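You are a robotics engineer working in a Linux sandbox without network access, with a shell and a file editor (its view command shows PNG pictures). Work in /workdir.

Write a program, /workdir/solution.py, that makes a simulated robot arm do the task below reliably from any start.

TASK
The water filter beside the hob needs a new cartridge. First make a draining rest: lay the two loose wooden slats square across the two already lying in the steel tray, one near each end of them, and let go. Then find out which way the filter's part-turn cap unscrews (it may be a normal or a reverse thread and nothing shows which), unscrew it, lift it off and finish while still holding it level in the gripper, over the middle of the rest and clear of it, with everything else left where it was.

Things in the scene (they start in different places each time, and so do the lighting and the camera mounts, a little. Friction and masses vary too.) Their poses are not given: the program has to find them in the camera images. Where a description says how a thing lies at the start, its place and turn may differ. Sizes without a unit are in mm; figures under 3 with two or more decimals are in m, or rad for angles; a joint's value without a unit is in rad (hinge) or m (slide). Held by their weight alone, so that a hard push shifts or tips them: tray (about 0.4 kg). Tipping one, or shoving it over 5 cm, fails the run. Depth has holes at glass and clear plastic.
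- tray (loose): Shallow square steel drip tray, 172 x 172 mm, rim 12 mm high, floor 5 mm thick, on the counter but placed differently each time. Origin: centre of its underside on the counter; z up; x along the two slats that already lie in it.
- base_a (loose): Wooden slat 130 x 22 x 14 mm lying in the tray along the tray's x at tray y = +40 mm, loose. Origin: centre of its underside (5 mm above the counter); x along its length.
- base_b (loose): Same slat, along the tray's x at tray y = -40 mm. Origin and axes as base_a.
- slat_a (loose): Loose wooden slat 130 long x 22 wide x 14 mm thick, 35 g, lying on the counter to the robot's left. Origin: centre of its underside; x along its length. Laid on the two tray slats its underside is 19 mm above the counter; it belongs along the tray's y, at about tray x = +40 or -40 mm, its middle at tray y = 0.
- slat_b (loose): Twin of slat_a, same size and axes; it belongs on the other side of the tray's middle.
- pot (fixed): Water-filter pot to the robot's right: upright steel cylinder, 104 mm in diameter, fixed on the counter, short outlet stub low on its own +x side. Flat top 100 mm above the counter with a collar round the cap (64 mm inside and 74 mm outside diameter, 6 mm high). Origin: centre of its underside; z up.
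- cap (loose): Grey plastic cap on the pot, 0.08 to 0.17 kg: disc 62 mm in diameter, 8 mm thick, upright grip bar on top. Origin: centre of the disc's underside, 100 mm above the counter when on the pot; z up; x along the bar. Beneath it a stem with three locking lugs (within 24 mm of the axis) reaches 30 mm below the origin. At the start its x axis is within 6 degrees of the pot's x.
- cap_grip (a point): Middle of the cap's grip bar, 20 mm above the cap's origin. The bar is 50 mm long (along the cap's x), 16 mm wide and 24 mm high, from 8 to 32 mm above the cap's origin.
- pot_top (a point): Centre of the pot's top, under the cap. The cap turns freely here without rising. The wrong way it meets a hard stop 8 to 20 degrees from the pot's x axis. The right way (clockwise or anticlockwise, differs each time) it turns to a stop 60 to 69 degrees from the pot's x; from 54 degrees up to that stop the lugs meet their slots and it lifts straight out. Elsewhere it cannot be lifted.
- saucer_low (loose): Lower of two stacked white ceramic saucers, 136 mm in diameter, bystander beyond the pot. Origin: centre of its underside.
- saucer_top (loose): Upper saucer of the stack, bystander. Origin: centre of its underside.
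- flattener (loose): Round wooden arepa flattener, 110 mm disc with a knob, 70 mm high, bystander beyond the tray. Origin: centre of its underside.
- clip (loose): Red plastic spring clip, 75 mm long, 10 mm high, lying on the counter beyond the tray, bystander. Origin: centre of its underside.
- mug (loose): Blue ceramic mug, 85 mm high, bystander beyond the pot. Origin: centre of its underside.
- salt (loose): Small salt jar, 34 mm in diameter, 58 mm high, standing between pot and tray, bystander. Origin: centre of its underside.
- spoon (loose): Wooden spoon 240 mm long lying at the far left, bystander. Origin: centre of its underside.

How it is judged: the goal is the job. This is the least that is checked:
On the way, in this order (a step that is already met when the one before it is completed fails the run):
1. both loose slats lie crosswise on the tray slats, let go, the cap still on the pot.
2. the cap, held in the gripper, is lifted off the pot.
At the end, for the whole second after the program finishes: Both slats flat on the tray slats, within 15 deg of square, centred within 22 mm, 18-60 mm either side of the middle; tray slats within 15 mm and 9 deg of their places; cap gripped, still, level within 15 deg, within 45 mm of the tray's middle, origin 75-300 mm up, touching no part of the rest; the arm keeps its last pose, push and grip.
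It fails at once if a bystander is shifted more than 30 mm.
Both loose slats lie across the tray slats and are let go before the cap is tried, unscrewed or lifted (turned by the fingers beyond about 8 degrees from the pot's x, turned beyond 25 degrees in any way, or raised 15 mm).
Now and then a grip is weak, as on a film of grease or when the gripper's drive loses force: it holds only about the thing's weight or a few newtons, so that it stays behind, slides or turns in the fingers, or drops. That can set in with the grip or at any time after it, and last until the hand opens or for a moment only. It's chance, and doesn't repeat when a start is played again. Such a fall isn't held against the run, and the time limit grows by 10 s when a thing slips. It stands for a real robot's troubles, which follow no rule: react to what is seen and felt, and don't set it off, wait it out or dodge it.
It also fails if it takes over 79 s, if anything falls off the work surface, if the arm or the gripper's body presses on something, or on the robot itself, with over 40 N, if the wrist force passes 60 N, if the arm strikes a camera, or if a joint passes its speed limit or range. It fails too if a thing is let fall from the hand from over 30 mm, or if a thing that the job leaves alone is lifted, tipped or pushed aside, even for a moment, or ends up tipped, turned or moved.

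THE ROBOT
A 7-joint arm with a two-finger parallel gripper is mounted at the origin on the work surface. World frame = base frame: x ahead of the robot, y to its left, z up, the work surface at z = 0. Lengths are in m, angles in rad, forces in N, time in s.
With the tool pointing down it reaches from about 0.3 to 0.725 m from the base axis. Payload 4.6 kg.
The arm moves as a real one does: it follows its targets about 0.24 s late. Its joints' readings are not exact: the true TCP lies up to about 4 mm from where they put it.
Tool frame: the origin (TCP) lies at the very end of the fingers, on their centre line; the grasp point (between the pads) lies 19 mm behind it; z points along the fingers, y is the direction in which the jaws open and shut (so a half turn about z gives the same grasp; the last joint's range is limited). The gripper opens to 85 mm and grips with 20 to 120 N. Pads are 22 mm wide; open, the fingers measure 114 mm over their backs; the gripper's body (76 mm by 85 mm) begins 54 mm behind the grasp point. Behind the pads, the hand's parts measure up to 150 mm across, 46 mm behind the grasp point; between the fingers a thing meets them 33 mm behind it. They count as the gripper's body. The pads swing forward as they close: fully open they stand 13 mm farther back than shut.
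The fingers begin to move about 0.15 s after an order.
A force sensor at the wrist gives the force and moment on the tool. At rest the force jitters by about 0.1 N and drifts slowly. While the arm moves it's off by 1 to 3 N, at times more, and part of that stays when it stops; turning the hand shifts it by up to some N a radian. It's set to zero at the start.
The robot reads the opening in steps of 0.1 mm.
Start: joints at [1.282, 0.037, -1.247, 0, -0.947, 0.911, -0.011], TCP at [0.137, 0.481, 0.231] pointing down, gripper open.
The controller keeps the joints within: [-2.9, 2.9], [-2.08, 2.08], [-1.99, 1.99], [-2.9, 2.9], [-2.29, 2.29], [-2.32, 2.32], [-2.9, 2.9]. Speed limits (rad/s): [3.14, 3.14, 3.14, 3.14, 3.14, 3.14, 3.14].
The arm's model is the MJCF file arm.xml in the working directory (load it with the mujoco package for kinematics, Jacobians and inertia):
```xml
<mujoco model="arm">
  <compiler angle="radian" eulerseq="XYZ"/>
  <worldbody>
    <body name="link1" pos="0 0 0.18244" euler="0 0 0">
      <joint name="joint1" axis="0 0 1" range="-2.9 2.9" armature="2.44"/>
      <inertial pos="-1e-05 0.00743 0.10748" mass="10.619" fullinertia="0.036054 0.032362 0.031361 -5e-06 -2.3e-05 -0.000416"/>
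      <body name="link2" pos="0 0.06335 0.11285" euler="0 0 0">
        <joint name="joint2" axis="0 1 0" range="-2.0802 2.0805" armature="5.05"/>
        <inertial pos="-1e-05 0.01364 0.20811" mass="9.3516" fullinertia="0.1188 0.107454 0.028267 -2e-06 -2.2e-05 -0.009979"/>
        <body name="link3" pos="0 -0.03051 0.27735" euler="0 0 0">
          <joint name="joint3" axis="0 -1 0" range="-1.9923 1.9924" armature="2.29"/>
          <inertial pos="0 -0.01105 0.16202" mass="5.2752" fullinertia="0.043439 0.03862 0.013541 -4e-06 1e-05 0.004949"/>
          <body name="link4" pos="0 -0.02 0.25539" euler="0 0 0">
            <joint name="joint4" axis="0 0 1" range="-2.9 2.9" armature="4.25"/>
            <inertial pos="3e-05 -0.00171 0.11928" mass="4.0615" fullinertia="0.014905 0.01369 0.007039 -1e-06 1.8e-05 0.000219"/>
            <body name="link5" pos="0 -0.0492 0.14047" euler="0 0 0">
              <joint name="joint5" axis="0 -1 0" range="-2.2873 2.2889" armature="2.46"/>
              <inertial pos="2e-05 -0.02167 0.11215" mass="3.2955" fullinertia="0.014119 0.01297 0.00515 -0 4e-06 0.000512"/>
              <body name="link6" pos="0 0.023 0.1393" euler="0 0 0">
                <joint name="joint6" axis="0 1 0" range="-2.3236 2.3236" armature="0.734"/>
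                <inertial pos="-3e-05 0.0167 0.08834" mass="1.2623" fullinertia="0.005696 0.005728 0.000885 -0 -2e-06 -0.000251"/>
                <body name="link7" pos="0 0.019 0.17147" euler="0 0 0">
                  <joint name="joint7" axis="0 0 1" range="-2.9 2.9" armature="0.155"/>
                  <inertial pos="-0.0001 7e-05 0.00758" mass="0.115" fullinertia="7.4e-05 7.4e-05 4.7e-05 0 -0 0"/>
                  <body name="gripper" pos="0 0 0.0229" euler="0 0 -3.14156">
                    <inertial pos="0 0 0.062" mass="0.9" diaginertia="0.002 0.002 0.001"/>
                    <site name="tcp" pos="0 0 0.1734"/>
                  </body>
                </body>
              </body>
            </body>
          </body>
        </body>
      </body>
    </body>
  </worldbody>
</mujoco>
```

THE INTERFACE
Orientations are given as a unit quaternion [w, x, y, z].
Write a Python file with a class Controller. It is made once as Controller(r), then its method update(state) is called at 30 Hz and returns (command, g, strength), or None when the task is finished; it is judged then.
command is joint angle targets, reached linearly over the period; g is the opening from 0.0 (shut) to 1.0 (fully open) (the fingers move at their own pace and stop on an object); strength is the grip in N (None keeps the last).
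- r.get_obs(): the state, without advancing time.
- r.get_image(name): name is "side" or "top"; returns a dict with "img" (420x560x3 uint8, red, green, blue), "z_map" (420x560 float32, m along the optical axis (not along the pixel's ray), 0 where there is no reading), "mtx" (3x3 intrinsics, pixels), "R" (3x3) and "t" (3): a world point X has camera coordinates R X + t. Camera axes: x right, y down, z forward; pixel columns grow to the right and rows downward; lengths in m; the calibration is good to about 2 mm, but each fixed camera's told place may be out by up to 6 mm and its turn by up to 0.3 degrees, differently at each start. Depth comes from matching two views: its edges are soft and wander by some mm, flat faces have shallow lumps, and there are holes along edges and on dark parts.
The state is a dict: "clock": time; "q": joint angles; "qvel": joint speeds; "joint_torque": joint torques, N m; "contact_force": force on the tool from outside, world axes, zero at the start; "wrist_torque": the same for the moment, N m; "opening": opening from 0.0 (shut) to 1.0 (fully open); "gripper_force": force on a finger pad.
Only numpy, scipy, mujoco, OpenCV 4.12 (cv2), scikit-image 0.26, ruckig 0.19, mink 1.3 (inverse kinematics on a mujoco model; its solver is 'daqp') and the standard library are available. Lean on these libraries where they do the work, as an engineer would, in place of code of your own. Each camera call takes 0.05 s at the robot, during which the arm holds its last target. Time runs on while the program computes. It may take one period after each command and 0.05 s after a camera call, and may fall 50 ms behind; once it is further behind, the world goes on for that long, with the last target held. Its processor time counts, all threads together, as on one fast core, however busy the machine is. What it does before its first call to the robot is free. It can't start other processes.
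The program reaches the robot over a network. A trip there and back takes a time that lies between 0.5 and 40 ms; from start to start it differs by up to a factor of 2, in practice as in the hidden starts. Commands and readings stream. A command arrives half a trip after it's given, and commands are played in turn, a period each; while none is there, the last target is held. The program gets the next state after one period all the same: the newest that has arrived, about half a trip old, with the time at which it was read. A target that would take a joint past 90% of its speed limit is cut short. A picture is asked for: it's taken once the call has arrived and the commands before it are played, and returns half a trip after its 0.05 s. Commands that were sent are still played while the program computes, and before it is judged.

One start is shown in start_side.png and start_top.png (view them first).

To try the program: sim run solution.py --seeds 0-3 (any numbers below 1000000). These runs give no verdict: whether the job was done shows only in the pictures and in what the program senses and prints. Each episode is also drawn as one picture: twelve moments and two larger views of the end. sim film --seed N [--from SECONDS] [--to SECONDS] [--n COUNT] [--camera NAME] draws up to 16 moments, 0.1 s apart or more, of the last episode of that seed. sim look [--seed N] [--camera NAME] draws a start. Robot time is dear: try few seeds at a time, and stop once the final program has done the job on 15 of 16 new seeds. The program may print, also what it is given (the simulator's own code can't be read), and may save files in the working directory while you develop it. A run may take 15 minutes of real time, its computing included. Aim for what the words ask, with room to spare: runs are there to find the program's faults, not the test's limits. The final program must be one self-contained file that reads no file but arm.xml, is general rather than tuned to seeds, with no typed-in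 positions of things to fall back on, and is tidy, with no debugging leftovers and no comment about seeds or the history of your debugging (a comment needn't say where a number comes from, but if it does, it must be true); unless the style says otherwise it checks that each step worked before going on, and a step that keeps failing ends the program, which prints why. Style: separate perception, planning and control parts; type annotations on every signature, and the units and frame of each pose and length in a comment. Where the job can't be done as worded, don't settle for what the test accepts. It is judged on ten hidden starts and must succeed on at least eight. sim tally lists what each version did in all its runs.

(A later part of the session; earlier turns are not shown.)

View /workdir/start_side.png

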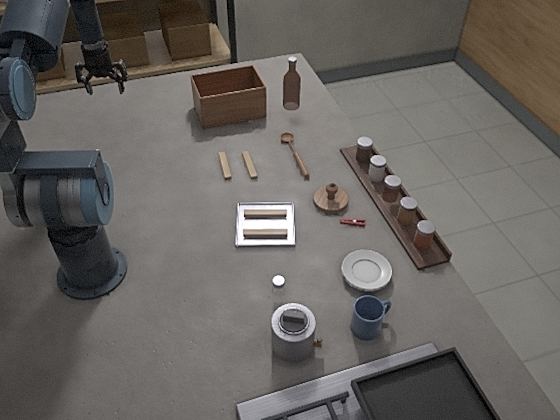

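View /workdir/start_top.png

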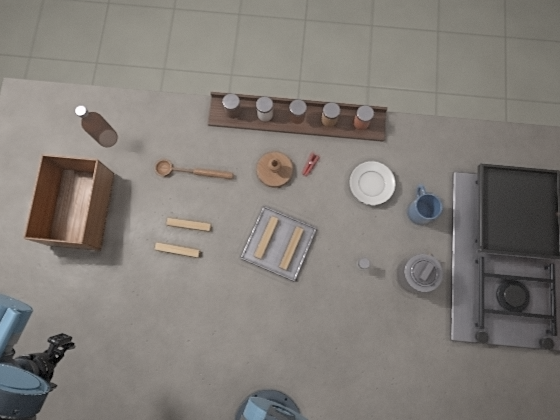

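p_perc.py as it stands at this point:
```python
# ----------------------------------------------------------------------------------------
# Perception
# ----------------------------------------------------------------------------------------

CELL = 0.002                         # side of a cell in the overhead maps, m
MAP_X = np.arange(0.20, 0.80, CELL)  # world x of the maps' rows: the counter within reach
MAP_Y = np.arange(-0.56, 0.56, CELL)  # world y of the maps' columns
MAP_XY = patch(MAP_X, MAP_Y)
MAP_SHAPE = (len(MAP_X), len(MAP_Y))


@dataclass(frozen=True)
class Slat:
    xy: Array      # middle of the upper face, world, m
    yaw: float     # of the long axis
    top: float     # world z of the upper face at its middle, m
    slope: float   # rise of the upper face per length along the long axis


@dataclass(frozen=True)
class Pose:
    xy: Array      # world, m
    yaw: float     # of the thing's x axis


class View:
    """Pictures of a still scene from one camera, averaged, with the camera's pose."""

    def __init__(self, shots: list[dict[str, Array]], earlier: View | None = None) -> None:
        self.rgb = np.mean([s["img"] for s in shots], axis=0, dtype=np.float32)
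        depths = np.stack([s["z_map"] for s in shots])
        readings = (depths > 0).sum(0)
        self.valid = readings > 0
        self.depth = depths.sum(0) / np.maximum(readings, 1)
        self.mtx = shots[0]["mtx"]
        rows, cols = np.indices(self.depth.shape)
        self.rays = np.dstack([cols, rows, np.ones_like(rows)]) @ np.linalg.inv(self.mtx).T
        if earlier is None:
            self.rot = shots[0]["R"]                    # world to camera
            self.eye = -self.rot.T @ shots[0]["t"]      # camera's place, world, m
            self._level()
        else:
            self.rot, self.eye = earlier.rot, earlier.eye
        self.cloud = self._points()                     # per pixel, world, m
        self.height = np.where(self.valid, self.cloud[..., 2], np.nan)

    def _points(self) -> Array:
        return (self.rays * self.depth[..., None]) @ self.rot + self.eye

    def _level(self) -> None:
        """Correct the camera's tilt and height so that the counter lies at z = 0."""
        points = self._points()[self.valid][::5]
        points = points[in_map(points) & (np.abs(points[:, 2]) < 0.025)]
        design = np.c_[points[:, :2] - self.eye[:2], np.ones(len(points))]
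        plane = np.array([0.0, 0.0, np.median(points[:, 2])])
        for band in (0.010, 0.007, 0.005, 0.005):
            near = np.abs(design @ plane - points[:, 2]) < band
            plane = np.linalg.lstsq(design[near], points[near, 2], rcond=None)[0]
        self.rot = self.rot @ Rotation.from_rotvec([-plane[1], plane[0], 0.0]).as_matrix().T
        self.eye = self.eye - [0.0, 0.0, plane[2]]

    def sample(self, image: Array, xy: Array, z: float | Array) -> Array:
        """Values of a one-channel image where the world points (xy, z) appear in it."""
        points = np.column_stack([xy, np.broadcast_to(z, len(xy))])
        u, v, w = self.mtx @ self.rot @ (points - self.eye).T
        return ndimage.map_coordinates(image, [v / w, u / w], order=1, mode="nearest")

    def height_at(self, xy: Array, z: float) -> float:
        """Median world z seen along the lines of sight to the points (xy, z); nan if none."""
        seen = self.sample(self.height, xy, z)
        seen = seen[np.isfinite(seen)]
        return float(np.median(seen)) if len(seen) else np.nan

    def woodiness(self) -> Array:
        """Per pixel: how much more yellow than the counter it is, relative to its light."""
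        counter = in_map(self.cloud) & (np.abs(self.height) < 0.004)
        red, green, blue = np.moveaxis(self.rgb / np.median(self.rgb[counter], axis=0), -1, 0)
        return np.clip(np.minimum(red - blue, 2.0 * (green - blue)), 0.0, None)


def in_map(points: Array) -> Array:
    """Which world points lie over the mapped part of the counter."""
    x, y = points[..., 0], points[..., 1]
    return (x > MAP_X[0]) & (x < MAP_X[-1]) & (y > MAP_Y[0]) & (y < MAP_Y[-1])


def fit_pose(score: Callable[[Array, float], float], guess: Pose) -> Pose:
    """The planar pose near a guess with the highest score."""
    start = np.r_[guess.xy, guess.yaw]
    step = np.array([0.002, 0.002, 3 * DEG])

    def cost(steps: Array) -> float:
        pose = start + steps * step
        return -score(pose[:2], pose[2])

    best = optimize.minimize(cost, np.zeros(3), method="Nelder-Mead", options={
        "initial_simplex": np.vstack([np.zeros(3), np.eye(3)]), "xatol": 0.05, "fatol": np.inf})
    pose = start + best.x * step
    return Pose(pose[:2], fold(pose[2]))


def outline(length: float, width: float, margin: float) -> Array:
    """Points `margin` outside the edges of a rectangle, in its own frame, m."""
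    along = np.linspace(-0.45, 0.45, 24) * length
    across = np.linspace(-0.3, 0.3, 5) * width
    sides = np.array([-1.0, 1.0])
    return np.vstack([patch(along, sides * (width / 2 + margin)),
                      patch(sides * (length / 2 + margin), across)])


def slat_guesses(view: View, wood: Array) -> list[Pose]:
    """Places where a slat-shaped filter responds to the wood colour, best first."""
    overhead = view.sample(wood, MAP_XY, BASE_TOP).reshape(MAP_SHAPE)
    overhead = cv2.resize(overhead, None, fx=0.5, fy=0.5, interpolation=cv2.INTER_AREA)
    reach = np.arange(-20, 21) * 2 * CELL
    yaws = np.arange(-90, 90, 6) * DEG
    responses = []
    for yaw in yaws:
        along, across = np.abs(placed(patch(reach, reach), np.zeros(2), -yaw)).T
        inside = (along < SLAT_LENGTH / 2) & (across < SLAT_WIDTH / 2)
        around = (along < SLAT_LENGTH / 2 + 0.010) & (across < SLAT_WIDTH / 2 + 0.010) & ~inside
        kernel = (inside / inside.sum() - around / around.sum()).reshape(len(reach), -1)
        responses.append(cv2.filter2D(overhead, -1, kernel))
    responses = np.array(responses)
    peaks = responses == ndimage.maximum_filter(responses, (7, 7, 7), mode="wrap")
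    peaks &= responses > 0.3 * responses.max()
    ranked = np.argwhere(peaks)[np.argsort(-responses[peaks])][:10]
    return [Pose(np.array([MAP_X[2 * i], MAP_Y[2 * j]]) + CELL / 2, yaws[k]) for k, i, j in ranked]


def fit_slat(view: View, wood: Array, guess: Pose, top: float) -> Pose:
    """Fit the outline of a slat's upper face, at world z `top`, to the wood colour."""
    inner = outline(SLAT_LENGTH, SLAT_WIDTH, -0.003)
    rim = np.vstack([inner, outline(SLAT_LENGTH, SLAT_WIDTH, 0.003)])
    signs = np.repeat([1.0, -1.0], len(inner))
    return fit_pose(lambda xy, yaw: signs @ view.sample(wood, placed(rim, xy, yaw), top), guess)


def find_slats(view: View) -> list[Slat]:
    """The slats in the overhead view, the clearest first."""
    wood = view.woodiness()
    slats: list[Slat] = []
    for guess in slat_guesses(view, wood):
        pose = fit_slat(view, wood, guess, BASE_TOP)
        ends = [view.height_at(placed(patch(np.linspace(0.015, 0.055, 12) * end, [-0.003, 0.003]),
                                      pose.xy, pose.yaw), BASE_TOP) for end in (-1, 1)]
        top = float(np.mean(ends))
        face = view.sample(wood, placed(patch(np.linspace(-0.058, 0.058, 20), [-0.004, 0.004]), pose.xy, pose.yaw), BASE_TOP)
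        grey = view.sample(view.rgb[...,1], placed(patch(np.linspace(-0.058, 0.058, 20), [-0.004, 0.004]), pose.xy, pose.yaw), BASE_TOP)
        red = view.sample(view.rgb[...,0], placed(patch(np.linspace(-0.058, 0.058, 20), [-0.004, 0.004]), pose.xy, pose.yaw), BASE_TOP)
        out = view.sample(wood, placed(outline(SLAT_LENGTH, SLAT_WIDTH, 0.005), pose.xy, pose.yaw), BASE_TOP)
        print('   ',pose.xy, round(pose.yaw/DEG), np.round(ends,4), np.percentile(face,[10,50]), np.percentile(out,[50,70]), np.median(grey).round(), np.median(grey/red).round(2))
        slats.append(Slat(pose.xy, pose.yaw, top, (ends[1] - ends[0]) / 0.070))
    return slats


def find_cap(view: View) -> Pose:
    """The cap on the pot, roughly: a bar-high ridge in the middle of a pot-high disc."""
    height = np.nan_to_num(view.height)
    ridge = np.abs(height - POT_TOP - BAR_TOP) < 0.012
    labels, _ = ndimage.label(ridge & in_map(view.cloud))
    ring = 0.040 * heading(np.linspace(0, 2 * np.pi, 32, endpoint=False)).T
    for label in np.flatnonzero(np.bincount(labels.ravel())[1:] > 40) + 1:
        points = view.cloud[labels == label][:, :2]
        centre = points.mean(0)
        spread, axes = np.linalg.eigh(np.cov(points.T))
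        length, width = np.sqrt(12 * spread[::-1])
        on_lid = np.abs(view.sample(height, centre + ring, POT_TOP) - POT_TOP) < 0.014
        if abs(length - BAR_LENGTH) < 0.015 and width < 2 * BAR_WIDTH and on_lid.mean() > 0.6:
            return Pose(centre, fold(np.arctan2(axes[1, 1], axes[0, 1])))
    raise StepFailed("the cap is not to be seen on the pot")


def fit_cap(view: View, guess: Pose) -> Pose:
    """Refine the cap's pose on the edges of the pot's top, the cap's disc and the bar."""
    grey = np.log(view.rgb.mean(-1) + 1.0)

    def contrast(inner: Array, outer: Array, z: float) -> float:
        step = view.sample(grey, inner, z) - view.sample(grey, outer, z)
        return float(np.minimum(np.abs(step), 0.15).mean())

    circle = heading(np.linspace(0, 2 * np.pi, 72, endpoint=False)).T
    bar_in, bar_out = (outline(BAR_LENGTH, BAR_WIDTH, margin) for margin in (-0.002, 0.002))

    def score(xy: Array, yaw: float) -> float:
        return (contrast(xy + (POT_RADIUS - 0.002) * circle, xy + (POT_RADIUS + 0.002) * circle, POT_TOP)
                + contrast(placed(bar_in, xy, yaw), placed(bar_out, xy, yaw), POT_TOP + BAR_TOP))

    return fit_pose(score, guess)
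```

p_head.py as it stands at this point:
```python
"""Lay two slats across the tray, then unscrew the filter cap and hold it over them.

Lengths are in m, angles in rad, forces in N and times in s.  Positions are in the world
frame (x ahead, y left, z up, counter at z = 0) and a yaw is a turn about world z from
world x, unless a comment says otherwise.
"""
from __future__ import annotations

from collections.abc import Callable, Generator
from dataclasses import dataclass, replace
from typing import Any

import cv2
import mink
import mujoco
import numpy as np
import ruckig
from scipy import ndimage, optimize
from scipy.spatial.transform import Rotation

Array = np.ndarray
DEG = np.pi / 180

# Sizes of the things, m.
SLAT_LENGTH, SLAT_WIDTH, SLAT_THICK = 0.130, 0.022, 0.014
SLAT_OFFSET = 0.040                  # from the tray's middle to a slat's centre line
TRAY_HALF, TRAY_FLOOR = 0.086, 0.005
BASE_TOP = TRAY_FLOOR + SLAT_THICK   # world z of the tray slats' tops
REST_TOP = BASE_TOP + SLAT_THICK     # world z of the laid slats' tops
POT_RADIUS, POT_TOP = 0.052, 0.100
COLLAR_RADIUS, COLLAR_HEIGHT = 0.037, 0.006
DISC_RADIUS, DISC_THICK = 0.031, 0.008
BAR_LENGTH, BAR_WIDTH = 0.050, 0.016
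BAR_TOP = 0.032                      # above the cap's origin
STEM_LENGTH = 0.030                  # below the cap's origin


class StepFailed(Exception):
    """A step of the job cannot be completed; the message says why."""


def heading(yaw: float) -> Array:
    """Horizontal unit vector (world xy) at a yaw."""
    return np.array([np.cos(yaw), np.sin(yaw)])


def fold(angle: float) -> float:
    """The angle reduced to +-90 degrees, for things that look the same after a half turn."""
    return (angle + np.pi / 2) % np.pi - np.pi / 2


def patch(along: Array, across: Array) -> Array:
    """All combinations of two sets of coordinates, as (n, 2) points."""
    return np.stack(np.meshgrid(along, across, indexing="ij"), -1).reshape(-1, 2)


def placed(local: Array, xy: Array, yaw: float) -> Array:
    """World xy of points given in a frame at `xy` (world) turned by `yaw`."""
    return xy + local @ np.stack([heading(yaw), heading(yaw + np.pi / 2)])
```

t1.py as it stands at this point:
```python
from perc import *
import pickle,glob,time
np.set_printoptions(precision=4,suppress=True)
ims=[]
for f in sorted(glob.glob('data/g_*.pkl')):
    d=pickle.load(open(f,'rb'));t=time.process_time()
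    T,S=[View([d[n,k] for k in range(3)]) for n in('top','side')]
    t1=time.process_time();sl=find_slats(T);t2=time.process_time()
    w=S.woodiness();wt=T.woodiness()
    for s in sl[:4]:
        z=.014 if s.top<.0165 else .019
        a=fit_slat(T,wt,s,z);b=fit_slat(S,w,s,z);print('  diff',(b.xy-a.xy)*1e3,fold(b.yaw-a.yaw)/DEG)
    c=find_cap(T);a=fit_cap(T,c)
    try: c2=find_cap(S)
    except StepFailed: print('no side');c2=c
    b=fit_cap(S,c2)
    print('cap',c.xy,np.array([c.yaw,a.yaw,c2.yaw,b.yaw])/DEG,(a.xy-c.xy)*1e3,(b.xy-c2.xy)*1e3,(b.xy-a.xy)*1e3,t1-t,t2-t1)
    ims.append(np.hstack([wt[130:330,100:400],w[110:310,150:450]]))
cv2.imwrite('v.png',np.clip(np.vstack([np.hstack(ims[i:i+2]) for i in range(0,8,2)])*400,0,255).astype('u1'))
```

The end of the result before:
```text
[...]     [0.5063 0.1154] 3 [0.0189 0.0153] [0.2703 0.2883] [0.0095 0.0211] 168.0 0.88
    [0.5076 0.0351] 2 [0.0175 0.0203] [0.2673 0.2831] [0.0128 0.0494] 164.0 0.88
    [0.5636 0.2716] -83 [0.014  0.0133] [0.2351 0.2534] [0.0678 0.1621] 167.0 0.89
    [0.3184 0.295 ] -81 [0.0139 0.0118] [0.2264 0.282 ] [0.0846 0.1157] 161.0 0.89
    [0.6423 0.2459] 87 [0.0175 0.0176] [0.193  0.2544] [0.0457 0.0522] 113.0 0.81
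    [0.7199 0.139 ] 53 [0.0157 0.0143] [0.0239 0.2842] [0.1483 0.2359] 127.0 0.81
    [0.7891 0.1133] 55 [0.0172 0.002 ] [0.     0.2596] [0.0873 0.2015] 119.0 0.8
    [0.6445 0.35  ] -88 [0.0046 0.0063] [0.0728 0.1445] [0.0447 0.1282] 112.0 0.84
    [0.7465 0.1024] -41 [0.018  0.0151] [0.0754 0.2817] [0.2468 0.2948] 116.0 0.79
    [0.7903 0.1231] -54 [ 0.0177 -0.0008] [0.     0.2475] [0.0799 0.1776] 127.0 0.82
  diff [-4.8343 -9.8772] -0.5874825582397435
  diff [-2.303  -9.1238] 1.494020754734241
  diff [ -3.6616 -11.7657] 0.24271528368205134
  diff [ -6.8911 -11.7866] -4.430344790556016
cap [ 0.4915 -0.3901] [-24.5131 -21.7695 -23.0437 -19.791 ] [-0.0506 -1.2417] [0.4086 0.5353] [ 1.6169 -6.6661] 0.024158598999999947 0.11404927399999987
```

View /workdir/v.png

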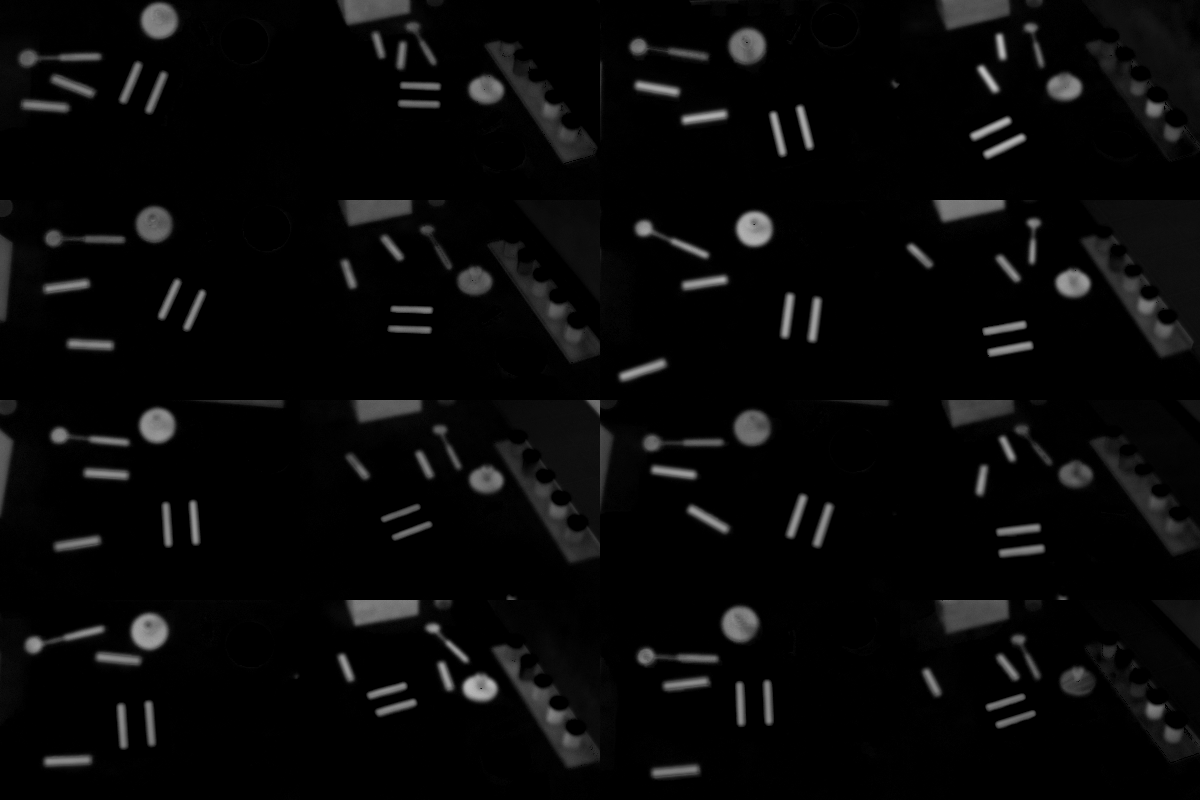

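```bash
cd /workdir; python - <<'E'
s=open('p_perc.py').read()
a=s.index('def find_slats');b=s.index('def find_cap')
s=s[:a]+'''def find_slats(view: View) -> list[Slat]:
    """The slats in the overhead view.  Darker or redder wood than the clearest is left out."""
    wood = view.woodiness()
    face = patch(np.linspace(-0.055, 0.055, 20), np.array([-0.003, 0.003]))
    slats: list[Slat] = []
    colours: list[Array] = []
    for guess in slat_guesses(view, wood):
        pose = fit_slat(view, wood, guess, BASE_TOP)
        points = placed(face, pose.xy, pose.yaw)
        red, green = (np.median(view.sample(view.rgb[..., c], points, BASE_TOP)) for c in (0, 1))
        colours.append(np.array([green, green / red]))
        pale = green > 0.78 * colours[0][0] and green / red > colours[0][1] - 0.04
        whole = np.percentile(view.sample(wood, points, BASE_TOP), 10) > 0.5 * np.median(
            view.sample(wood, points, BASE_TOP))
        back, front = (view.height_at(half, BASE_TOP) for half in np.split(points, 2))
        top = (back + front) / 2
        if not (pale and whole and top > SLAT_THICK / 2):
            continue
        slope = (front - back) / (2 * np.abs(face[:, 0]).mean())
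        pose = fit_slat(view, wood, pose, top)
        if not any(matches(pose, known, 0.015, 15 * DEG) for known in slats):
            slats.append(Slat(pose.xy, pose.yaw, top, slope * np.sign(np.cos(pose.yaw - guess.yaw))))
    return slats


def matches(a: Pose, b: Pose, distance: float, angle: float) -> bool:
    """Whether two poses agree within a distance (m) and, but for a half turn, an angle."""
    return bool(np.linalg.norm(a.xy - b.xy) < distance and abs(fold(a.yaw - b.yaw)) < angle)


def find_tray(slats: list[Slat]) -> Pose:
    """The tray's frame, from the parallel pair of slats that lies in it."""
    def misfit(a: Slat, b: Slat) -> float:
        along, across = placed(a.xy - b.xy, np.zeros(2), -a.yaw)
        return (abs(along) + abs(abs(across) - 2 * SLAT_OFFSET) + abs(a.top + b.top - 2 * BASE_TOP)
                + SLAT_LENGTH * abs(fold(a.yaw - b.yaw)))

    def in_tray(a: Slat, b: Slat) -> bool:
        return a.top + b.top >= 2 * np.median([s.top for s in slats])

    pairs = [(a, b) for a, b in combinations(slats, 2) if misfit(a, b) < 0.030 and in_tray(a, b)]
    if not pairs:
        raise StepFailed("the tray's two slats are not to be seen")
    a, b = min(pairs, key=lambda pair: misfit(*pair))
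    return Pose((a.xy + b.xy) / 2, a.yaw + fold(b.yaw - a.yaw) / 2)


'''+s[b:]
s=s.replace('''@dataclass(frozen=True)
class Slat:
    xy: Array      # middle of the upper face, world, m
    yaw: float     # of the long axis
    top: float     # world z of the upper face at its middle, m
    slope: float   # rise of the upper face per length along the long axis


''','').replace('''x axis


class View''','''x axis


@dataclass(frozen=True)
class Slat(Pose):
    top: float     # world z of the upper face at its middle, m
    slope: float   # rise of the upper face per length along the slat's x axis


class View''').replace("xy: Array      # world, m","xy: Array      # of the thing's middle, world, m")
s=s.replace('''how much more yellow than the counter it is, relative to its light."""''','''high where it is both yellower and brighter than the counter."""''')
s=s.replace("return np.clip(np.minimum(red - blue, 2.0 * (green - blue)), 0.0, None)","return np.clip(np.minimum(red - blue, 2.0 * (green - blue)), 0.0, None) * green ** 2")
s=s.replace('''    def sample(self''','''    def shift(self, xy: Array) -> None:
        """Correct the camera's place by a horizontal offset (world, m)."""
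        self.eye = self.eye + np.r_[xy, 0.0]
        self.cloud = self._points()

    def sample(self''')
s+='''class Cameras:
    """The two cameras.  Their poses are corrected once, on the first pair of views."""

    def __init__(self, robot: Any) -> None:
        self.robot = robot
        self.first: dict[str, View] = {}

    def look(self, name: str) -> View:
        return View([self.robot.get_image(name) for _ in range(3)], self.first.get(name))

    def calibrate(self) -> View:
        """Make both cameras agree on the cap's place; returns the overhead view."""
        top, side = self.look("top"), self.look("side")
        from_top = fit_cap(top, find_cap(top))
        try:
            gap = fit_cap(side, find_cap(side)).xy - from_top.xy
        except StepFailed:
            gap = np.zeros(2)
        if np.linalg.norm(gap) < 0.020:
            top.shift(0.4 * gap)
            side.shift(-0.6 * gap)
        self.first = {"top": top, "side": side}
        return top


'''
open('p_perc.py','w').write(s)
h=open('p_head.py').read().replace("from dataclasses import dataclass, replace\n","from dataclasses import dataclass\nfrom itertools import combinations, product\n")
open('p_head.py','w').write(h)
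E
cat > p_plan.py <<'E'
# ----------------------------------------------------------------------------------------
# Planning
# ----------------------------------------------------------------------------------------

MAX_GAP = 0.085          # between the open pads, m
PAD_WIDTH = 0.022        # m
FINGER_THICK = 0.0145    # m
TIP_CLEARANCE = 0.005    # of the fingertips above a surface, for the arm's error, m


@dataclass(frozen=True)
class SlatGrasp:
    xy: Array        # of the TCP, world, m
    z: float         # of the TCP, world, m
    yaw: float       # of the slat
    along: float     # of the TCP from the slat's middle, along the slat's x, m
    above: float     # of the TCP above the slat's underside, m
    gap: float       # between the pads on the way down, m
    roomy: bool      # the slat lies flat on the counter with room round the fingers


def tool_yaw(yaw: float, xy: Array) -> float:
    """Of the two tool yaws for a grasp at `xy` (world), that nearer the last joint's middle."""
    bearing = np.arctan2(xy[1], xy[0])
    return bearing + fold(yaw - bearing)


def slots(tray: Pose) -> list[Pose]:
    """Where the two loose slats belong."""
    return [Pose(tray.xy + side * SLAT_OFFSET * heading(tray.yaw), tray.yaw + np.pi / 2)
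            for side in (1, -1)]


def outstanding(slats: list[Slat], tray: Pose) -> tuple[list[Slat], list[Pose]]:
    """The slats that are still to be laid, and the places that are still to be filled."""
    others = list(slats)
    for side in (1, -1):
        place = Pose(tray.xy + side * SLAT_OFFSET * heading(tray.yaw + np.pi / 2), tray.yaw)
        others = [s for s in others if not matches(s, place, 0.015, 9 * DEG)]
        if not any(matches(s, place, 0.015, 9 * DEG) for s in slats):
            raise StepFailed("a tray slat is hidden or no longer in its place")
    empty = []
    for slot in slots(tray):
        laid = [s for s in others if matches(s, slot, 0.012, 7 * DEG)
                and abs(s.top - REST_TOP) < 0.005 and abs(s.slope) < 0.10]
        if laid:
            others = [s for s in others if s is not laid[0]]
        else:
            empty.append(slot)
    return others, empty


def next_move(loose: list[Slat], empty: list[Pose], tray: Pose) -> tuple[Slat, Pose]:
    """The slat to move next, which is the one most in the way, and the place to lay it."""
    if not loose:
        raise StepFailed("a slat is missing from the counter")
    slat = min(loose, key=lambda s: np.linalg.norm(s.xy - tray.xy) - 10 * s.top * (s.top > BASE_TOP))
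    rivals = [s.xy for s in loose if s is not slat] or [slat.xy]
    return slat, max(empty, key=lambda slot: np.linalg.norm(slot.xy - rivals[0]))


def obstacle_height(xy: Array, view: View, tray: Pose, others: list[Slat]) -> float:
    """World z of the highest thing at the points `xy` (world): seen, or known to be there."""
    from_middle = np.abs(placed(xy - tray.xy, np.zeros(2), -tray.yaw)).max(1)
    heights = [0.0]
    if (from_middle < TRAY_HALF).any():
        heights.append(TRAY_FLOOR)
    if (np.abs(from_middle - TRAY_HALF + 0.002) < 0.004).any():
        heights.append(TRAY_RIM)
    for slat in others:
        along, across = placed(xy - slat.xy, np.zeros(2), -slat.yaw).T
        over = (np.abs(along) < SLAT_LENGTH / 2) & (np.abs(across) < SLAT_WIDTH / 2)
        heights.extend(slat.top + slat.slope * along[over])
    seen = np.percentile(np.nan_to_num(view.sample(view.height, xy, SLAT_THICK)), 85)
    return max(heights + [seen] * int(seen > TRAY_RIM))


def plan_slat_grasp(slat: Slat, view: View, tray: Pose, slats: list[Slat]) -> SlatGrasp:
    """A deep grasp near the slat's middle whose fingers come down clear of other things."""
    others = [s for s in slats if s is not slat]
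    outlines = placed(outline(SLAT_LENGTH, SLAT_WIDTH, 0.0), slat.xy, slat.yaw)
    off_tray = np.abs(placed(outlines - tray.xy, np.zeros(2), -tray.yaw)).max(1).min() > TRAY_HALF
    flat = bool(off_tray and slat.top < SLAT_THICK + 0.004)
    options = []
    for along, gap in product(np.linspace(-0.04, 0.04, 9), (0.048, 0.042, 0.036)):
        top = SLAT_THICK if flat else slat.top + slat.slope * along
        xy = slat.xy + along * heading(slat.yaw)
        print_of_finger = patch(np.linspace(-1, 1, 9) * (PAD_WIDTH / 2 + 0.004),
                                np.linspace(gap / 2, gap / 2 + FINGER_THICK + 0.004, 8))
        floor = max(obstacle_height(placed(print_of_finger * side, xy, slat.yaw), view, tray, others)
                    for side in (1, -1))
        z = max(floor, top - SLAT_THICK) + TIP_CLEARANCE
        merit = (top - z) - 0.1 * abs(along) + 0.2 * gap
        grasp = SlatGrasp(xy, z, slat.yaw, along, z - top + SLAT_THICK, gap, flat and gap > 0.04)
        if top - z > 0.003:
            options.append((merit, grasp))
    if not options:
        raise StepFailed("there is no room for the fingers beside a slat")
    return max(options, key=lambda option: option[0])[1]


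E
sed -i 's/^TRAY_HALF, TRAY_FLOOR = .*/TRAY_HALF, TRAY_FLOOR, TRAY_RIM = 0.086, 0.005, 0.012/' p_head.py
cat > p_ctl.py <<'E'
# ----------------------------------------------------------------------------------------
# Control
# ----------------------------------------------------------------------------------------

PERIOD = 1 / 30
Step = Generator[None, None, Any]    # yields once per control period
Check = Callable[[], bool]


def never() -> bool:
    return False


class Arm:
    """Tool-down motion of the arm.  A tool pose is [x, y, z, yaw]: the TCP (world, m) and the
    yaw of the tool's x axis, which runs along the pads."""

    def __init__(self, model: mujoco.MjModel, state: dict[str, Any]) -> None:
        self.commanded, self.measured = mink.Configuration(model), mink.Configuration(model)
        self.commanded.update(state["q"])
        self.reach = mink.FrameTask("tcp", "site", position_cost=1.0, orientation_cost=1.0)
        self.posture = mink.PostureTask(model, cost=1e-3 * np.array([0, 1, 1, 30, 1, 1, 0]))
        self.posture.set_target(state["q"])
        self.limits = [mink.ConfigurationLimit(model, min_distance_from_limits=0.02)]
        self.target = self._tool_pose(self.commanded)
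        self.gap = MAX_GAP               # commanded opening, m
        self.strength = SOFT_GRIP
        self.zero = np.zeros(4)          # the wrist sensor's reading without contact
        self.sense(state)

    @staticmethod
    def _tool_pose(configuration: mink.Configuration) -> Array:
        frame = configuration.get_transform_frame_to_world("tcp", "site").as_matrix()
        return np.r_[frame[:3, 3], np.arctan2(frame[1, 0], frame[0, 0])]

    def sense(self, state: dict[str, Any]) -> None:
        self.measured.update(state["q"])
        self.pose = self._tool_pose(self.measured)
        self.pose[3] = self.target[3] + fold(self.pose[3] - self.target[3])
        self.clock = state["clock"]
        # World force (N) and moment about z (N m) on the tool.
        self.load = np.r_[state["contact_force"], state["wrist_torque"][2]] - self.zero
        self.opening = state["opening"] * MAX_GAP
        self.squeeze = state["gripper_force"]

    def command(self) -> tuple[Array, float, float]:
        turn = mink.SO3.from_z_radians(self.target[3]) @ mink.SO3.from_x_radians(np.pi)
        self.reach.set_target(mink.SE3.from_rotation_and_translation(turn, self.target[:3]))
        for _ in range(3):
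            change = mink.solve_ik(self.commanded, [self.reach, self.posture], 1.0, "daqp",
                                   damping=1e-6, limits=self.limits)
            self.commanded.integrate_inplace(change, 1.0)
        return self.commanded.q.copy(), float(np.clip(self.gap / MAX_GAP, 0, 1)), self.strength

    def wait(self, seconds: float) -> Step:
        for _ in range(round(seconds / PERIOD)):
            yield

    def tare(self) -> Step:
        """Zero the wrist sensor; the tool must be at rest."""
        readings = []
        for _ in range(4):
            yield
            readings.append(self.load)
        self.zero = self.zero + np.mean(readings, axis=0)
        self.load = self.load - np.mean(readings, axis=0)

    def move(self, goal: Array, speed: float = 0.5, stop: Check = never) -> Step:
        """Send the target along a straight line to a tool pose; False if `stop` cut it short."""
        planner, request = ruckig.Ruckig(4), ruckig.InputParameter(4)
        request.current_position, request.target_position = list(self.target), list(goal)
        request.max_velocity = [speed] * 3 + [1.8]
        request.max_acceleration = [1.2] * 3 + [5.0]
        request.max_jerk = [8.0] * 3 + [30.0]
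        request.synchronization = ruckig.Synchronization.Phase
        path = ruckig.Trajectory(4)
        planner.calculate(request, path)
        for time in np.arange(PERIOD, path.duration + PERIOD, PERIOD):
            if stop():
                return False
            self.target = np.array(path.at_time(min(time, path.duration))[0])
            yield
        return True

    def settle(self, tolerance: float = 0.001, stop: Check = never) -> Step:
        """Wait until the tool is within a distance (m) of its target; False if `stop` came first."""
        for _ in range(round(1.5 / PERIOD)):
            if stop():
                return False
            if np.linalg.norm((self.pose - self.target) * [1, 1, 1, 0.05]) < tolerance:
                return True
            yield
        raise StepFailed("the arm does not reach its target")

    def go(self, goal: Array, speed: float = 0.5, tolerance: float = 0.001,
           stop: Check = never) -> Step:
        """Move to a tool pose and wait for the arm; False if `stop` cut it short."""
        return (yield from self.move(goal, speed, stop)) and (yield from self.settle(tolerance, stop))

    def at_height(self, z: float) -> Array:
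        """The present target with another world z."""
        return np.r_[self.target[:2], z, self.target[3]]

    def lower(self, z: float, speed: float) -> Step:
        """Go down to world z or until something is touched, then ease off; True on a touch."""
        touched = not (yield from self.go(self.at_height(z), speed, 0.0007,
                                          stop=lambda: self.load[2] > TOUCH_FORCE))
        if touched:
            level = self.pose[2]
            self.target[2] = level + 0.002
            yield from self.wait(0.1)
            self.target[2] = level + 0.0003
            yield from self.wait(0.2)
        return touched

    def fingers(self, gap: float, strength: float) -> Step:
        """Move the fingers to a gap (m) and wait until they stand still."""
        self.gap, self.strength = gap, strength
        yield from self.wait(0.25)
        for _ in range(round(1.0 / PERIOD)):
            before = self.opening
            yield from self.wait(0.07)
            if abs(self.opening - before) < 0.0003:
                return

    def holds(self, width: float) -> bool:
        """Whether the pads rest on something of this width (m)."""
        return abs(self.opening - width) < 0.003

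    def comply(self) -> None:
        """Give way to sideways force for one period; the gain is low as the arm is stiff and late."""
        force = np.linalg.norm(self.load[:2])
        if force > FORCE_NOISE:
            self.target[:2] += PERIOD * 7e-5 * (1 - FORCE_NOISE / force) * self.load[:2]


SOFT_GRIP, FIRM_GRIP = 20.0, 40.0    # N
TOUCH_FORCE, FORCE_NOISE = 3.0, 2.0  # N
STOP_TORQUE = 0.25                   # N m
CARRY_CLEARANCE = 0.020              # of a carried slat above the laid ones, m
CAP_GRIP_Z = POT_TOP + DISC_THICK + TIP_CLEARANCE   # world z of the TCP on the cap's bar
CAP_HOVER_Z = POT_TOP + BAR_TOP + 0.030             # world z of the TCP above the bar
CAP_LIFT = STEM_LENGTH + COLLAR_HEIGHT + 0.025      # clears the collar even if the cap slides, m
MAX_TRIES = 4


class Job:
    """The steps of the job, each checked before the next."""

    def __init__(self, arm: Arm, cameras: Cameras) -> None:
        self.arm, self.cameras = arm, cameras
        self.lookout = arm.target.copy()     # tool pose that leaves both cameras a clear view

    def report(self, text: str) -> None:
        print(f"{self.arm.clock:5.1f} s  {text}")

    def run(self) -> Step:
        view = self.cameras.calibrate()
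        tray = find_tray(find_slats(view))
        view = yield from self.build_rest(view, tray)
        yield from self.fetch_cap(view, tray)

    def survey(self) -> Step:
        """Open the hand, draw the arm out of the cameras' way and return the overhead view."""
        arm = self.arm
        yield from arm.move(arm.at_height(arm.target[2] + 0.05))
        yield from arm.go(self.lookout, 0.6, tolerance=0.03)
        return self.cameras.look("top")

    def build_rest(self, view: View, tray: Pose) -> Step:
        """Lay slats until both are seen in place; returns the view that shows it."""
        for _ in range(2 + MAX_TRIES):
            slats = find_slats(view)
            loose, empty = outstanding(slats, tray)
            if not empty:
                self.report("both slats lie across the tray slats")
                return view
            slat, slot = next_move(loose, empty, tray)
            yield from self.lay_slat(plan_slat_grasp(slat, view, tray, slats), slot)
            view = yield from self.survey()
        raise StepFailed("the slats do not stay on the rest")

    def lay_slat(self, grasp: SlatGrasp, slot: Pose) -> Step:
        """Carry one slat to its place.  Ends with the hand open, whether or not it got there."""
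        arm = self.arm
        yaw = tool_yaw(grasp.yaw, grasp.xy)
        arm.gap = grasp.gap
        yield from arm.go(np.r_[grasp.xy, grasp.z + 0.05, yaw], tolerance=0.01)
        yield from arm.go(arm.at_height(grasp.z + 0.016), 0.15, tolerance=0.002)
        yield from arm.tare()
        if (yield from arm.lower(grasp.z, 0.03 if grasp.roomy else 0.007)):
            yield from arm.go(arm.at_height(arm.target[2] + 0.002))
        above = grasp.above + arm.target[2] - grasp.z
        yield from arm.fingers(0.0, SOFT_GRIP)

        def lost() -> bool:
            return not arm.holds(SLAT_WIDTH)

        end_yaw = tool_yaw(slot.yaw, slot.xy)
        end_xy = slot.xy + grasp.along * np.cos(yaw - grasp.yaw) * heading(end_yaw)
        carry_z = REST_TOP + CARRY_CLEARANCE + above
        laid_z = BASE_TOP + above
        arrived = ((yield from arm.go(arm.at_height(carry_z), 0.15, 0.012, lost))
                   and (yield from arm.go(np.r_[end_xy, carry_z, end_yaw], 0.3, 0.006, lost))
                   and (yield from arm.go(arm.at_height(laid_z + 0.004), 0.08, 0.001, lost)))
        if arrived:
            yield from arm.tare()
            touched = yield from arm.lower(laid_z - 0.003, 0.005)
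            self.report("slat set down" if touched else "slat lowered without feeling the rest")
        else:
            self.report("the slat is not in the hand")
        yield from arm.fingers(SLAT_WIDTH + 0.016, SOFT_GRIP)

    def centre_on(self, width: float) -> Step:
        """Feel for the cap's bar between the jaws, `width` (m) across, and centre the hand on it."""
        arm = self.arm
        jaws = heading(arm.target[3] + np.pi / 2)
        yield from arm.tare()
        arm.strength = SOFT_GRIP
        while abs(arm.load[:2] @ jaws) < TOUCH_FORCE and arm.squeeze < TOUCH_FORCE:
            if arm.opening < width - 0.004:
                raise StepFailed("the fingers do not find the cap's bar")
            arm.gap -= 0.020 * PERIOD
            yield
        push = arm.load[:2] @ jaws
        offset = max(arm.opening - width, 0.0) / 2 * np.sign(push) * (abs(push) > 1.0)
        self.report(f"centre {offset*1e3:.2f} {push:.1f} {arm.opening*1e3:.1f}")
        arm.gap = arm.opening + 0.002
        yield from arm.move(arm.target + np.r_[offset * jaws, 0.0, 0.0])

    def take_hold(self, cap: Pose) -> Step:
        """Grip the cap's bar with the last joint's axis on the cap's axis."""
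        arm = self.arm
        yaw = tool_yaw(cap.yaw, cap.xy)
        arm.gap = BAR_LENGTH + 0.026
        yield from arm.go(np.r_[cap.xy, CAP_HOVER_Z, tool_yaw(yaw + np.pi / 2, cap.xy)], tolerance=0.004)
        yield from arm.go(arm.at_height(CAP_GRIP_Z), 0.08)
        yield from self.centre_on(BAR_LENGTH)
        yield from arm.fingers(BAR_LENGTH + 0.020, SOFT_GRIP)
        yield from arm.move(np.r_[arm.target[:3], yaw])
        arm.gap = BAR_WIDTH + 0.022
        yield from arm.settle()
        yield from self.centre_on(BAR_WIDTH)
        yield from arm.settle(0.0005)
        yield from self.grip_bar()

    def grip_bar(self) -> Step:
        arm = self.arm
        arm.gap, arm.strength = 0.0, SOFT_GRIP
        for _ in range(round(0.8 / PERIOD)):
            arm.comply()
            yield
        arm.strength = FIRM_GRIP

    def turn(self, goal: float, speed: float) -> Step:
        """Turn the hand to a yaw at a speed (rad/s); True if the cap's stop is met first."""
        arm = self.arm
        way = np.sign(goal - arm.target[3])
        while way * (goal - arm.target[3]) > 0:
            if -way * arm.load[3] > STOP_TORQUE:
                arm.target[3] = arm.pose[3] - way * 3 * DEG
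                return True
            arm.target[3] += way * speed * PERIOD
            arm.comply()
            yield
        return False

    def fetch_cap(self, view: View, tray: Pose) -> Step:
        arm = self.arm
        yield from self.take_hold(fit_cap(view, find_cap(view)))
        start = arm.target[3]
        way = 1
        if (yield from self.turn(start + way * 38 * DEG, 15 * DEG)):
            self.report(f"stop {(arm.pose[3]-start)/DEG}")
            way = -way
        yield from self.turn(start + way * 50 * DEG, 35 * DEG)
        if not (yield from self.turn(start + way * 86 * DEG, 15 * DEG)):
            raise StepFailed("no stop")
        self.report(f"stop {(arm.pose[3]-start)/DEG}")
        for _ in range(20):
            arm.comply()
            yield
        while arm.target[2] < CAP_GRIP_Z + CAP_LIFT:
            if arm.load[2] < -8:
                raise StepFailed("locked")
            arm.target[2] += PERIOD * (0.004 if arm.pose[2] < CAP_GRIP_Z + 0.003 else 0.025)
            arm.comply()
            yield
        yield from arm.go(np.r_[tray.xy, arm.target[2:]], 0.3)


class Controller:
    def __init__(self, r: Any) -> None:
        model = mujoco.MjModel.from_xml_path("arm.xml")
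        self.arm = Arm(model, r.get_obs())
        self.job = Job(self.arm, Cameras(r))
        self.steps = self.job.run()

    def update(self, state: dict[str, Any]) -> tuple[Array, float, float] | None:
        self.arm.sense(state)
        try:
            next(self.steps)
        except StopIteration:
            return None
        except StepFailed as failure:
            self.job.report(f"giving up: {failure}")
            return None
        return self.arm.command()
E
cat > harness.txt <<'E'


# ---- development harness (not part of the solution)
import pickle as _pk, time as _t
_Base = Controller
class _Rec:
    def __init__(s, r): s.r = r; s.ims = []
    def get_obs(s): return s.r.get_obs()
    def get_image(s, n):
        im = s.r.get_image(n); s.ims.append((n, im)); return im
class Controller(_Base):
    def __init__(s, r):
        s.rec = _Rec(r); super().__init__(s.rec); s.log = []; s.name = '/workdir/data/r_%d.pkl' % (_t.time_ns() // 1000 % 10**10)
        print(s.name)
    def update(s, st):
        out = super().update(st); a = s.arm
        u = np.array([1e3, 1e3, 1e3, 1 / DEG])
        s.log.append(np.r_[a.clock, a.target[:4] * u, (a.pose - a.target)[:4] * u, a.load, a.gap * 1e3, a.opening * 1e3, a.squeeze, st['wrist_torque'][:2]])
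        if out is None:
            for n in ('top', 'side'): s.rec.get_image(n)
            _pk.dump((np.array(s.log), s.rec.ims), open(s.name, 'wb'))
        return out
E
cat > mk.sh <<'E'
cat p_head.py p_perc.py p_plan.py p_ctl.py > solution.py; cat solution.py harness.txt > dev.py
E
cat > show.py <<'E'
import pickle,sys,glob,numpy as np
L,_=pickle.load(open(glob.glob('data/r_*%s.pkl'%sys.argv[1])[0],'rb'))
a,b,k=float(sys.argv[2]),float(sys.argv[3]),int(sys.argv[4])
print('t x y z yaw | ex ey ez eyaw | fx fy fz tz | gap open squeeze tx ty')
for r in L[(L[:,0]>=a)&(L[:,0]<=b)][::k]: print('%.2f %.1f %.1f %.1f %.1f | %.1f %.1f %.1f %.1f | %.1f %.1f %.1f %.2f | %.1f %.1f %.1f | %.2f %.2f'%tuple(r))
E
sh mk.sh; cat > t2.py <<'E'
from solution import *
import pickle,glob,time
np.set_printoptions(precision=4,suppress=True)
class R:
    def __init__(s,d): s.d=d;s.k=0
    def get_image(s,n): s.k+=1;return s.d[n,s.k%3]
for f in sorted(glob.glob('data/g_*.pkl')):
    v=Cameras(R(pickle.load(open(f,'rb')))).calibrate();sl=find_slats(v);tr=find_tray(sl)
    lo,em=outstanding(sl,tr);print(len(sl),len(lo),len(em),tr)
    t=time.time()
    for s in lo: print('  ',plan_slat_grasp(s,v,tr,sl))
    print(time.time()-t)
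E
python t2.py
```

```text
4 2 2 Pose(xy=array([0.5616, 0.1018]), yaw=np.float64(-0.38258271857559456))
   SlatGrasp(xy=array([0.5683, 0.3067]), z=0.005, yaw=np.float64(1.1946257138351406), along=np.float64(0.0), above=0.004999999999999999, gap=0.048, roomy=True)
   SlatGrasp(xy=array([0.5103, 0.3828]), z=0.005, yaw=np.float64(1.4782362937680023), along=np.float64(0.0), above=0.004999999999999999, gap=0.048, roomy=True)
0.01803112030029297
4 2 2 Pose(xy=array([ 0.437 , -0.0229]), yaw=np.float64(0.1977829638245332))
   SlatGrasp(xy=array([0.5767, 0.3682]), z=0.005, yaw=np.float64(1.347502601684191), along=np.float64(0.0), above=0.004999999999999999, gap=0.048, roomy=True)
   SlatGrasp(xy=array([0.4864, 0.2286]), z=0.005, yaw=np.float64(-1.4664384038951186), along=np.float64(0.0), above=0.004999999999999999, gap=0.048, roomy=True)
0.018879175186157227
4 2 2 Pose(xy=array([0.4902, 0.0231]), yaw=np.float64(-0.4017260517915474))
   SlatGrasp(xy=array([0.3692, 0.285 ]), z=0.005, yaw=np.float64(1.5439608910772726), along=np.float64(0.0), above=0.004999999999999999, gap=0.048, roomy=True)
   SlatGrasp(xy=array([0.5385, 0.3647]), z=0.005, yaw=np.float64(-1.4060683992711869), along=np.float64(0.0), above=0.004999999999999999, gap=0.048, roomy=True)
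0.018407344818115234
4 2 2 Pose(xy=array([ 0.474, -0.063]), yaw=np.float64(-0.12818389801426844))
   SlatGrasp(xy=array([0.5725, 0.2211]), z=0.005, yaw=np.float64(-1.3938327403614497), along=np.float64(0.0), above=0.004999999999999999, gap=0.048, roomy=True)
   SlatGrasp(xy=array([0.3171, 0.3833]), z=0.005, yaw=np.float64(-1.2337244184175062), along=np.float64(0.0), above=0.004999999999999999, gap=0.048, roomy=True)
0.018594741821289062
4 2 2 Pose(xy=array([0.4581, 0.0064]), yaw=np.float64(0.15785329613388344))
   SlatGrasp(xy=array([0.5876, 0.2412]), z=0.005, yaw=np.float64(-1.555866138608742), along=np.float64(0.0), above=0.004999999999999999, gap=0.048, roomy=True)
   SlatGrasp(xy=array([0.3748, 0.2997]), z=0.005, yaw=np.float64(-1.319021397560055), along=np.float64(0.0), above=0.004999999999999999, gap=0.048, roomy=True)
0.017003774642944336
4 2 2 Pose(xy=array([ 0.4666, -0.0685]), yaw=np.float64(-0.22547639330043912))
   SlatGrasp(xy=array([0.5658, 0.3421]), z=0.005, yaw=np.float64(1.5432126760091802), along=np.float64(0.0), above=0.004999999999999999, gap=0.048, roomy=True)
   SlatGrasp(xy=array([0.4399, 0.223 ]), z=0.005, yaw=np.float64(1.16125954569365), along=np.float64(0.0), above=0.004999999999999999, gap=0.048, roomy=True)
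0.01830124855041504
4 2 2 Pose(xy=array([0.4534, 0.1263]), yaw=np.float64(0.10636316788902311))
   SlatGrasp(xy=array([0.3489, 0.3174]), z=0.005, yaw=np.float64(-1.5207577890065893), along=np.float64(0.0), above=0.004999999999999999, gap=0.048, roomy=True)
   SlatGrasp(xy=array([0.6479, 0.1858]), z=0.005, yaw=np.float64(1.4757630302159521), along=np.float64(0.0), above=0.004999999999999999, gap=0.048, roomy=True)
0.01832437515258789
4 2 2 Pose(xy=array([0.5092, 0.0747]), yaw=np.float64(0.0349033369389985))
   SlatGrasp(xy=array([0.5695, 0.2735]), z=0.005, yaw=np.float64(-1.4581460289903574), along=np.float64(0.0), above=0.004999999999999999, gap=0.048, roomy=True)
   SlatGrasp(xy=array([0.3192, 0.2967]), z=0.005, yaw=np.float64(-1.499849254586689), along=np.float64(0.0), above=0.004999999999999999, gap=0.048, roomy=True)
0.01628875732421875
```

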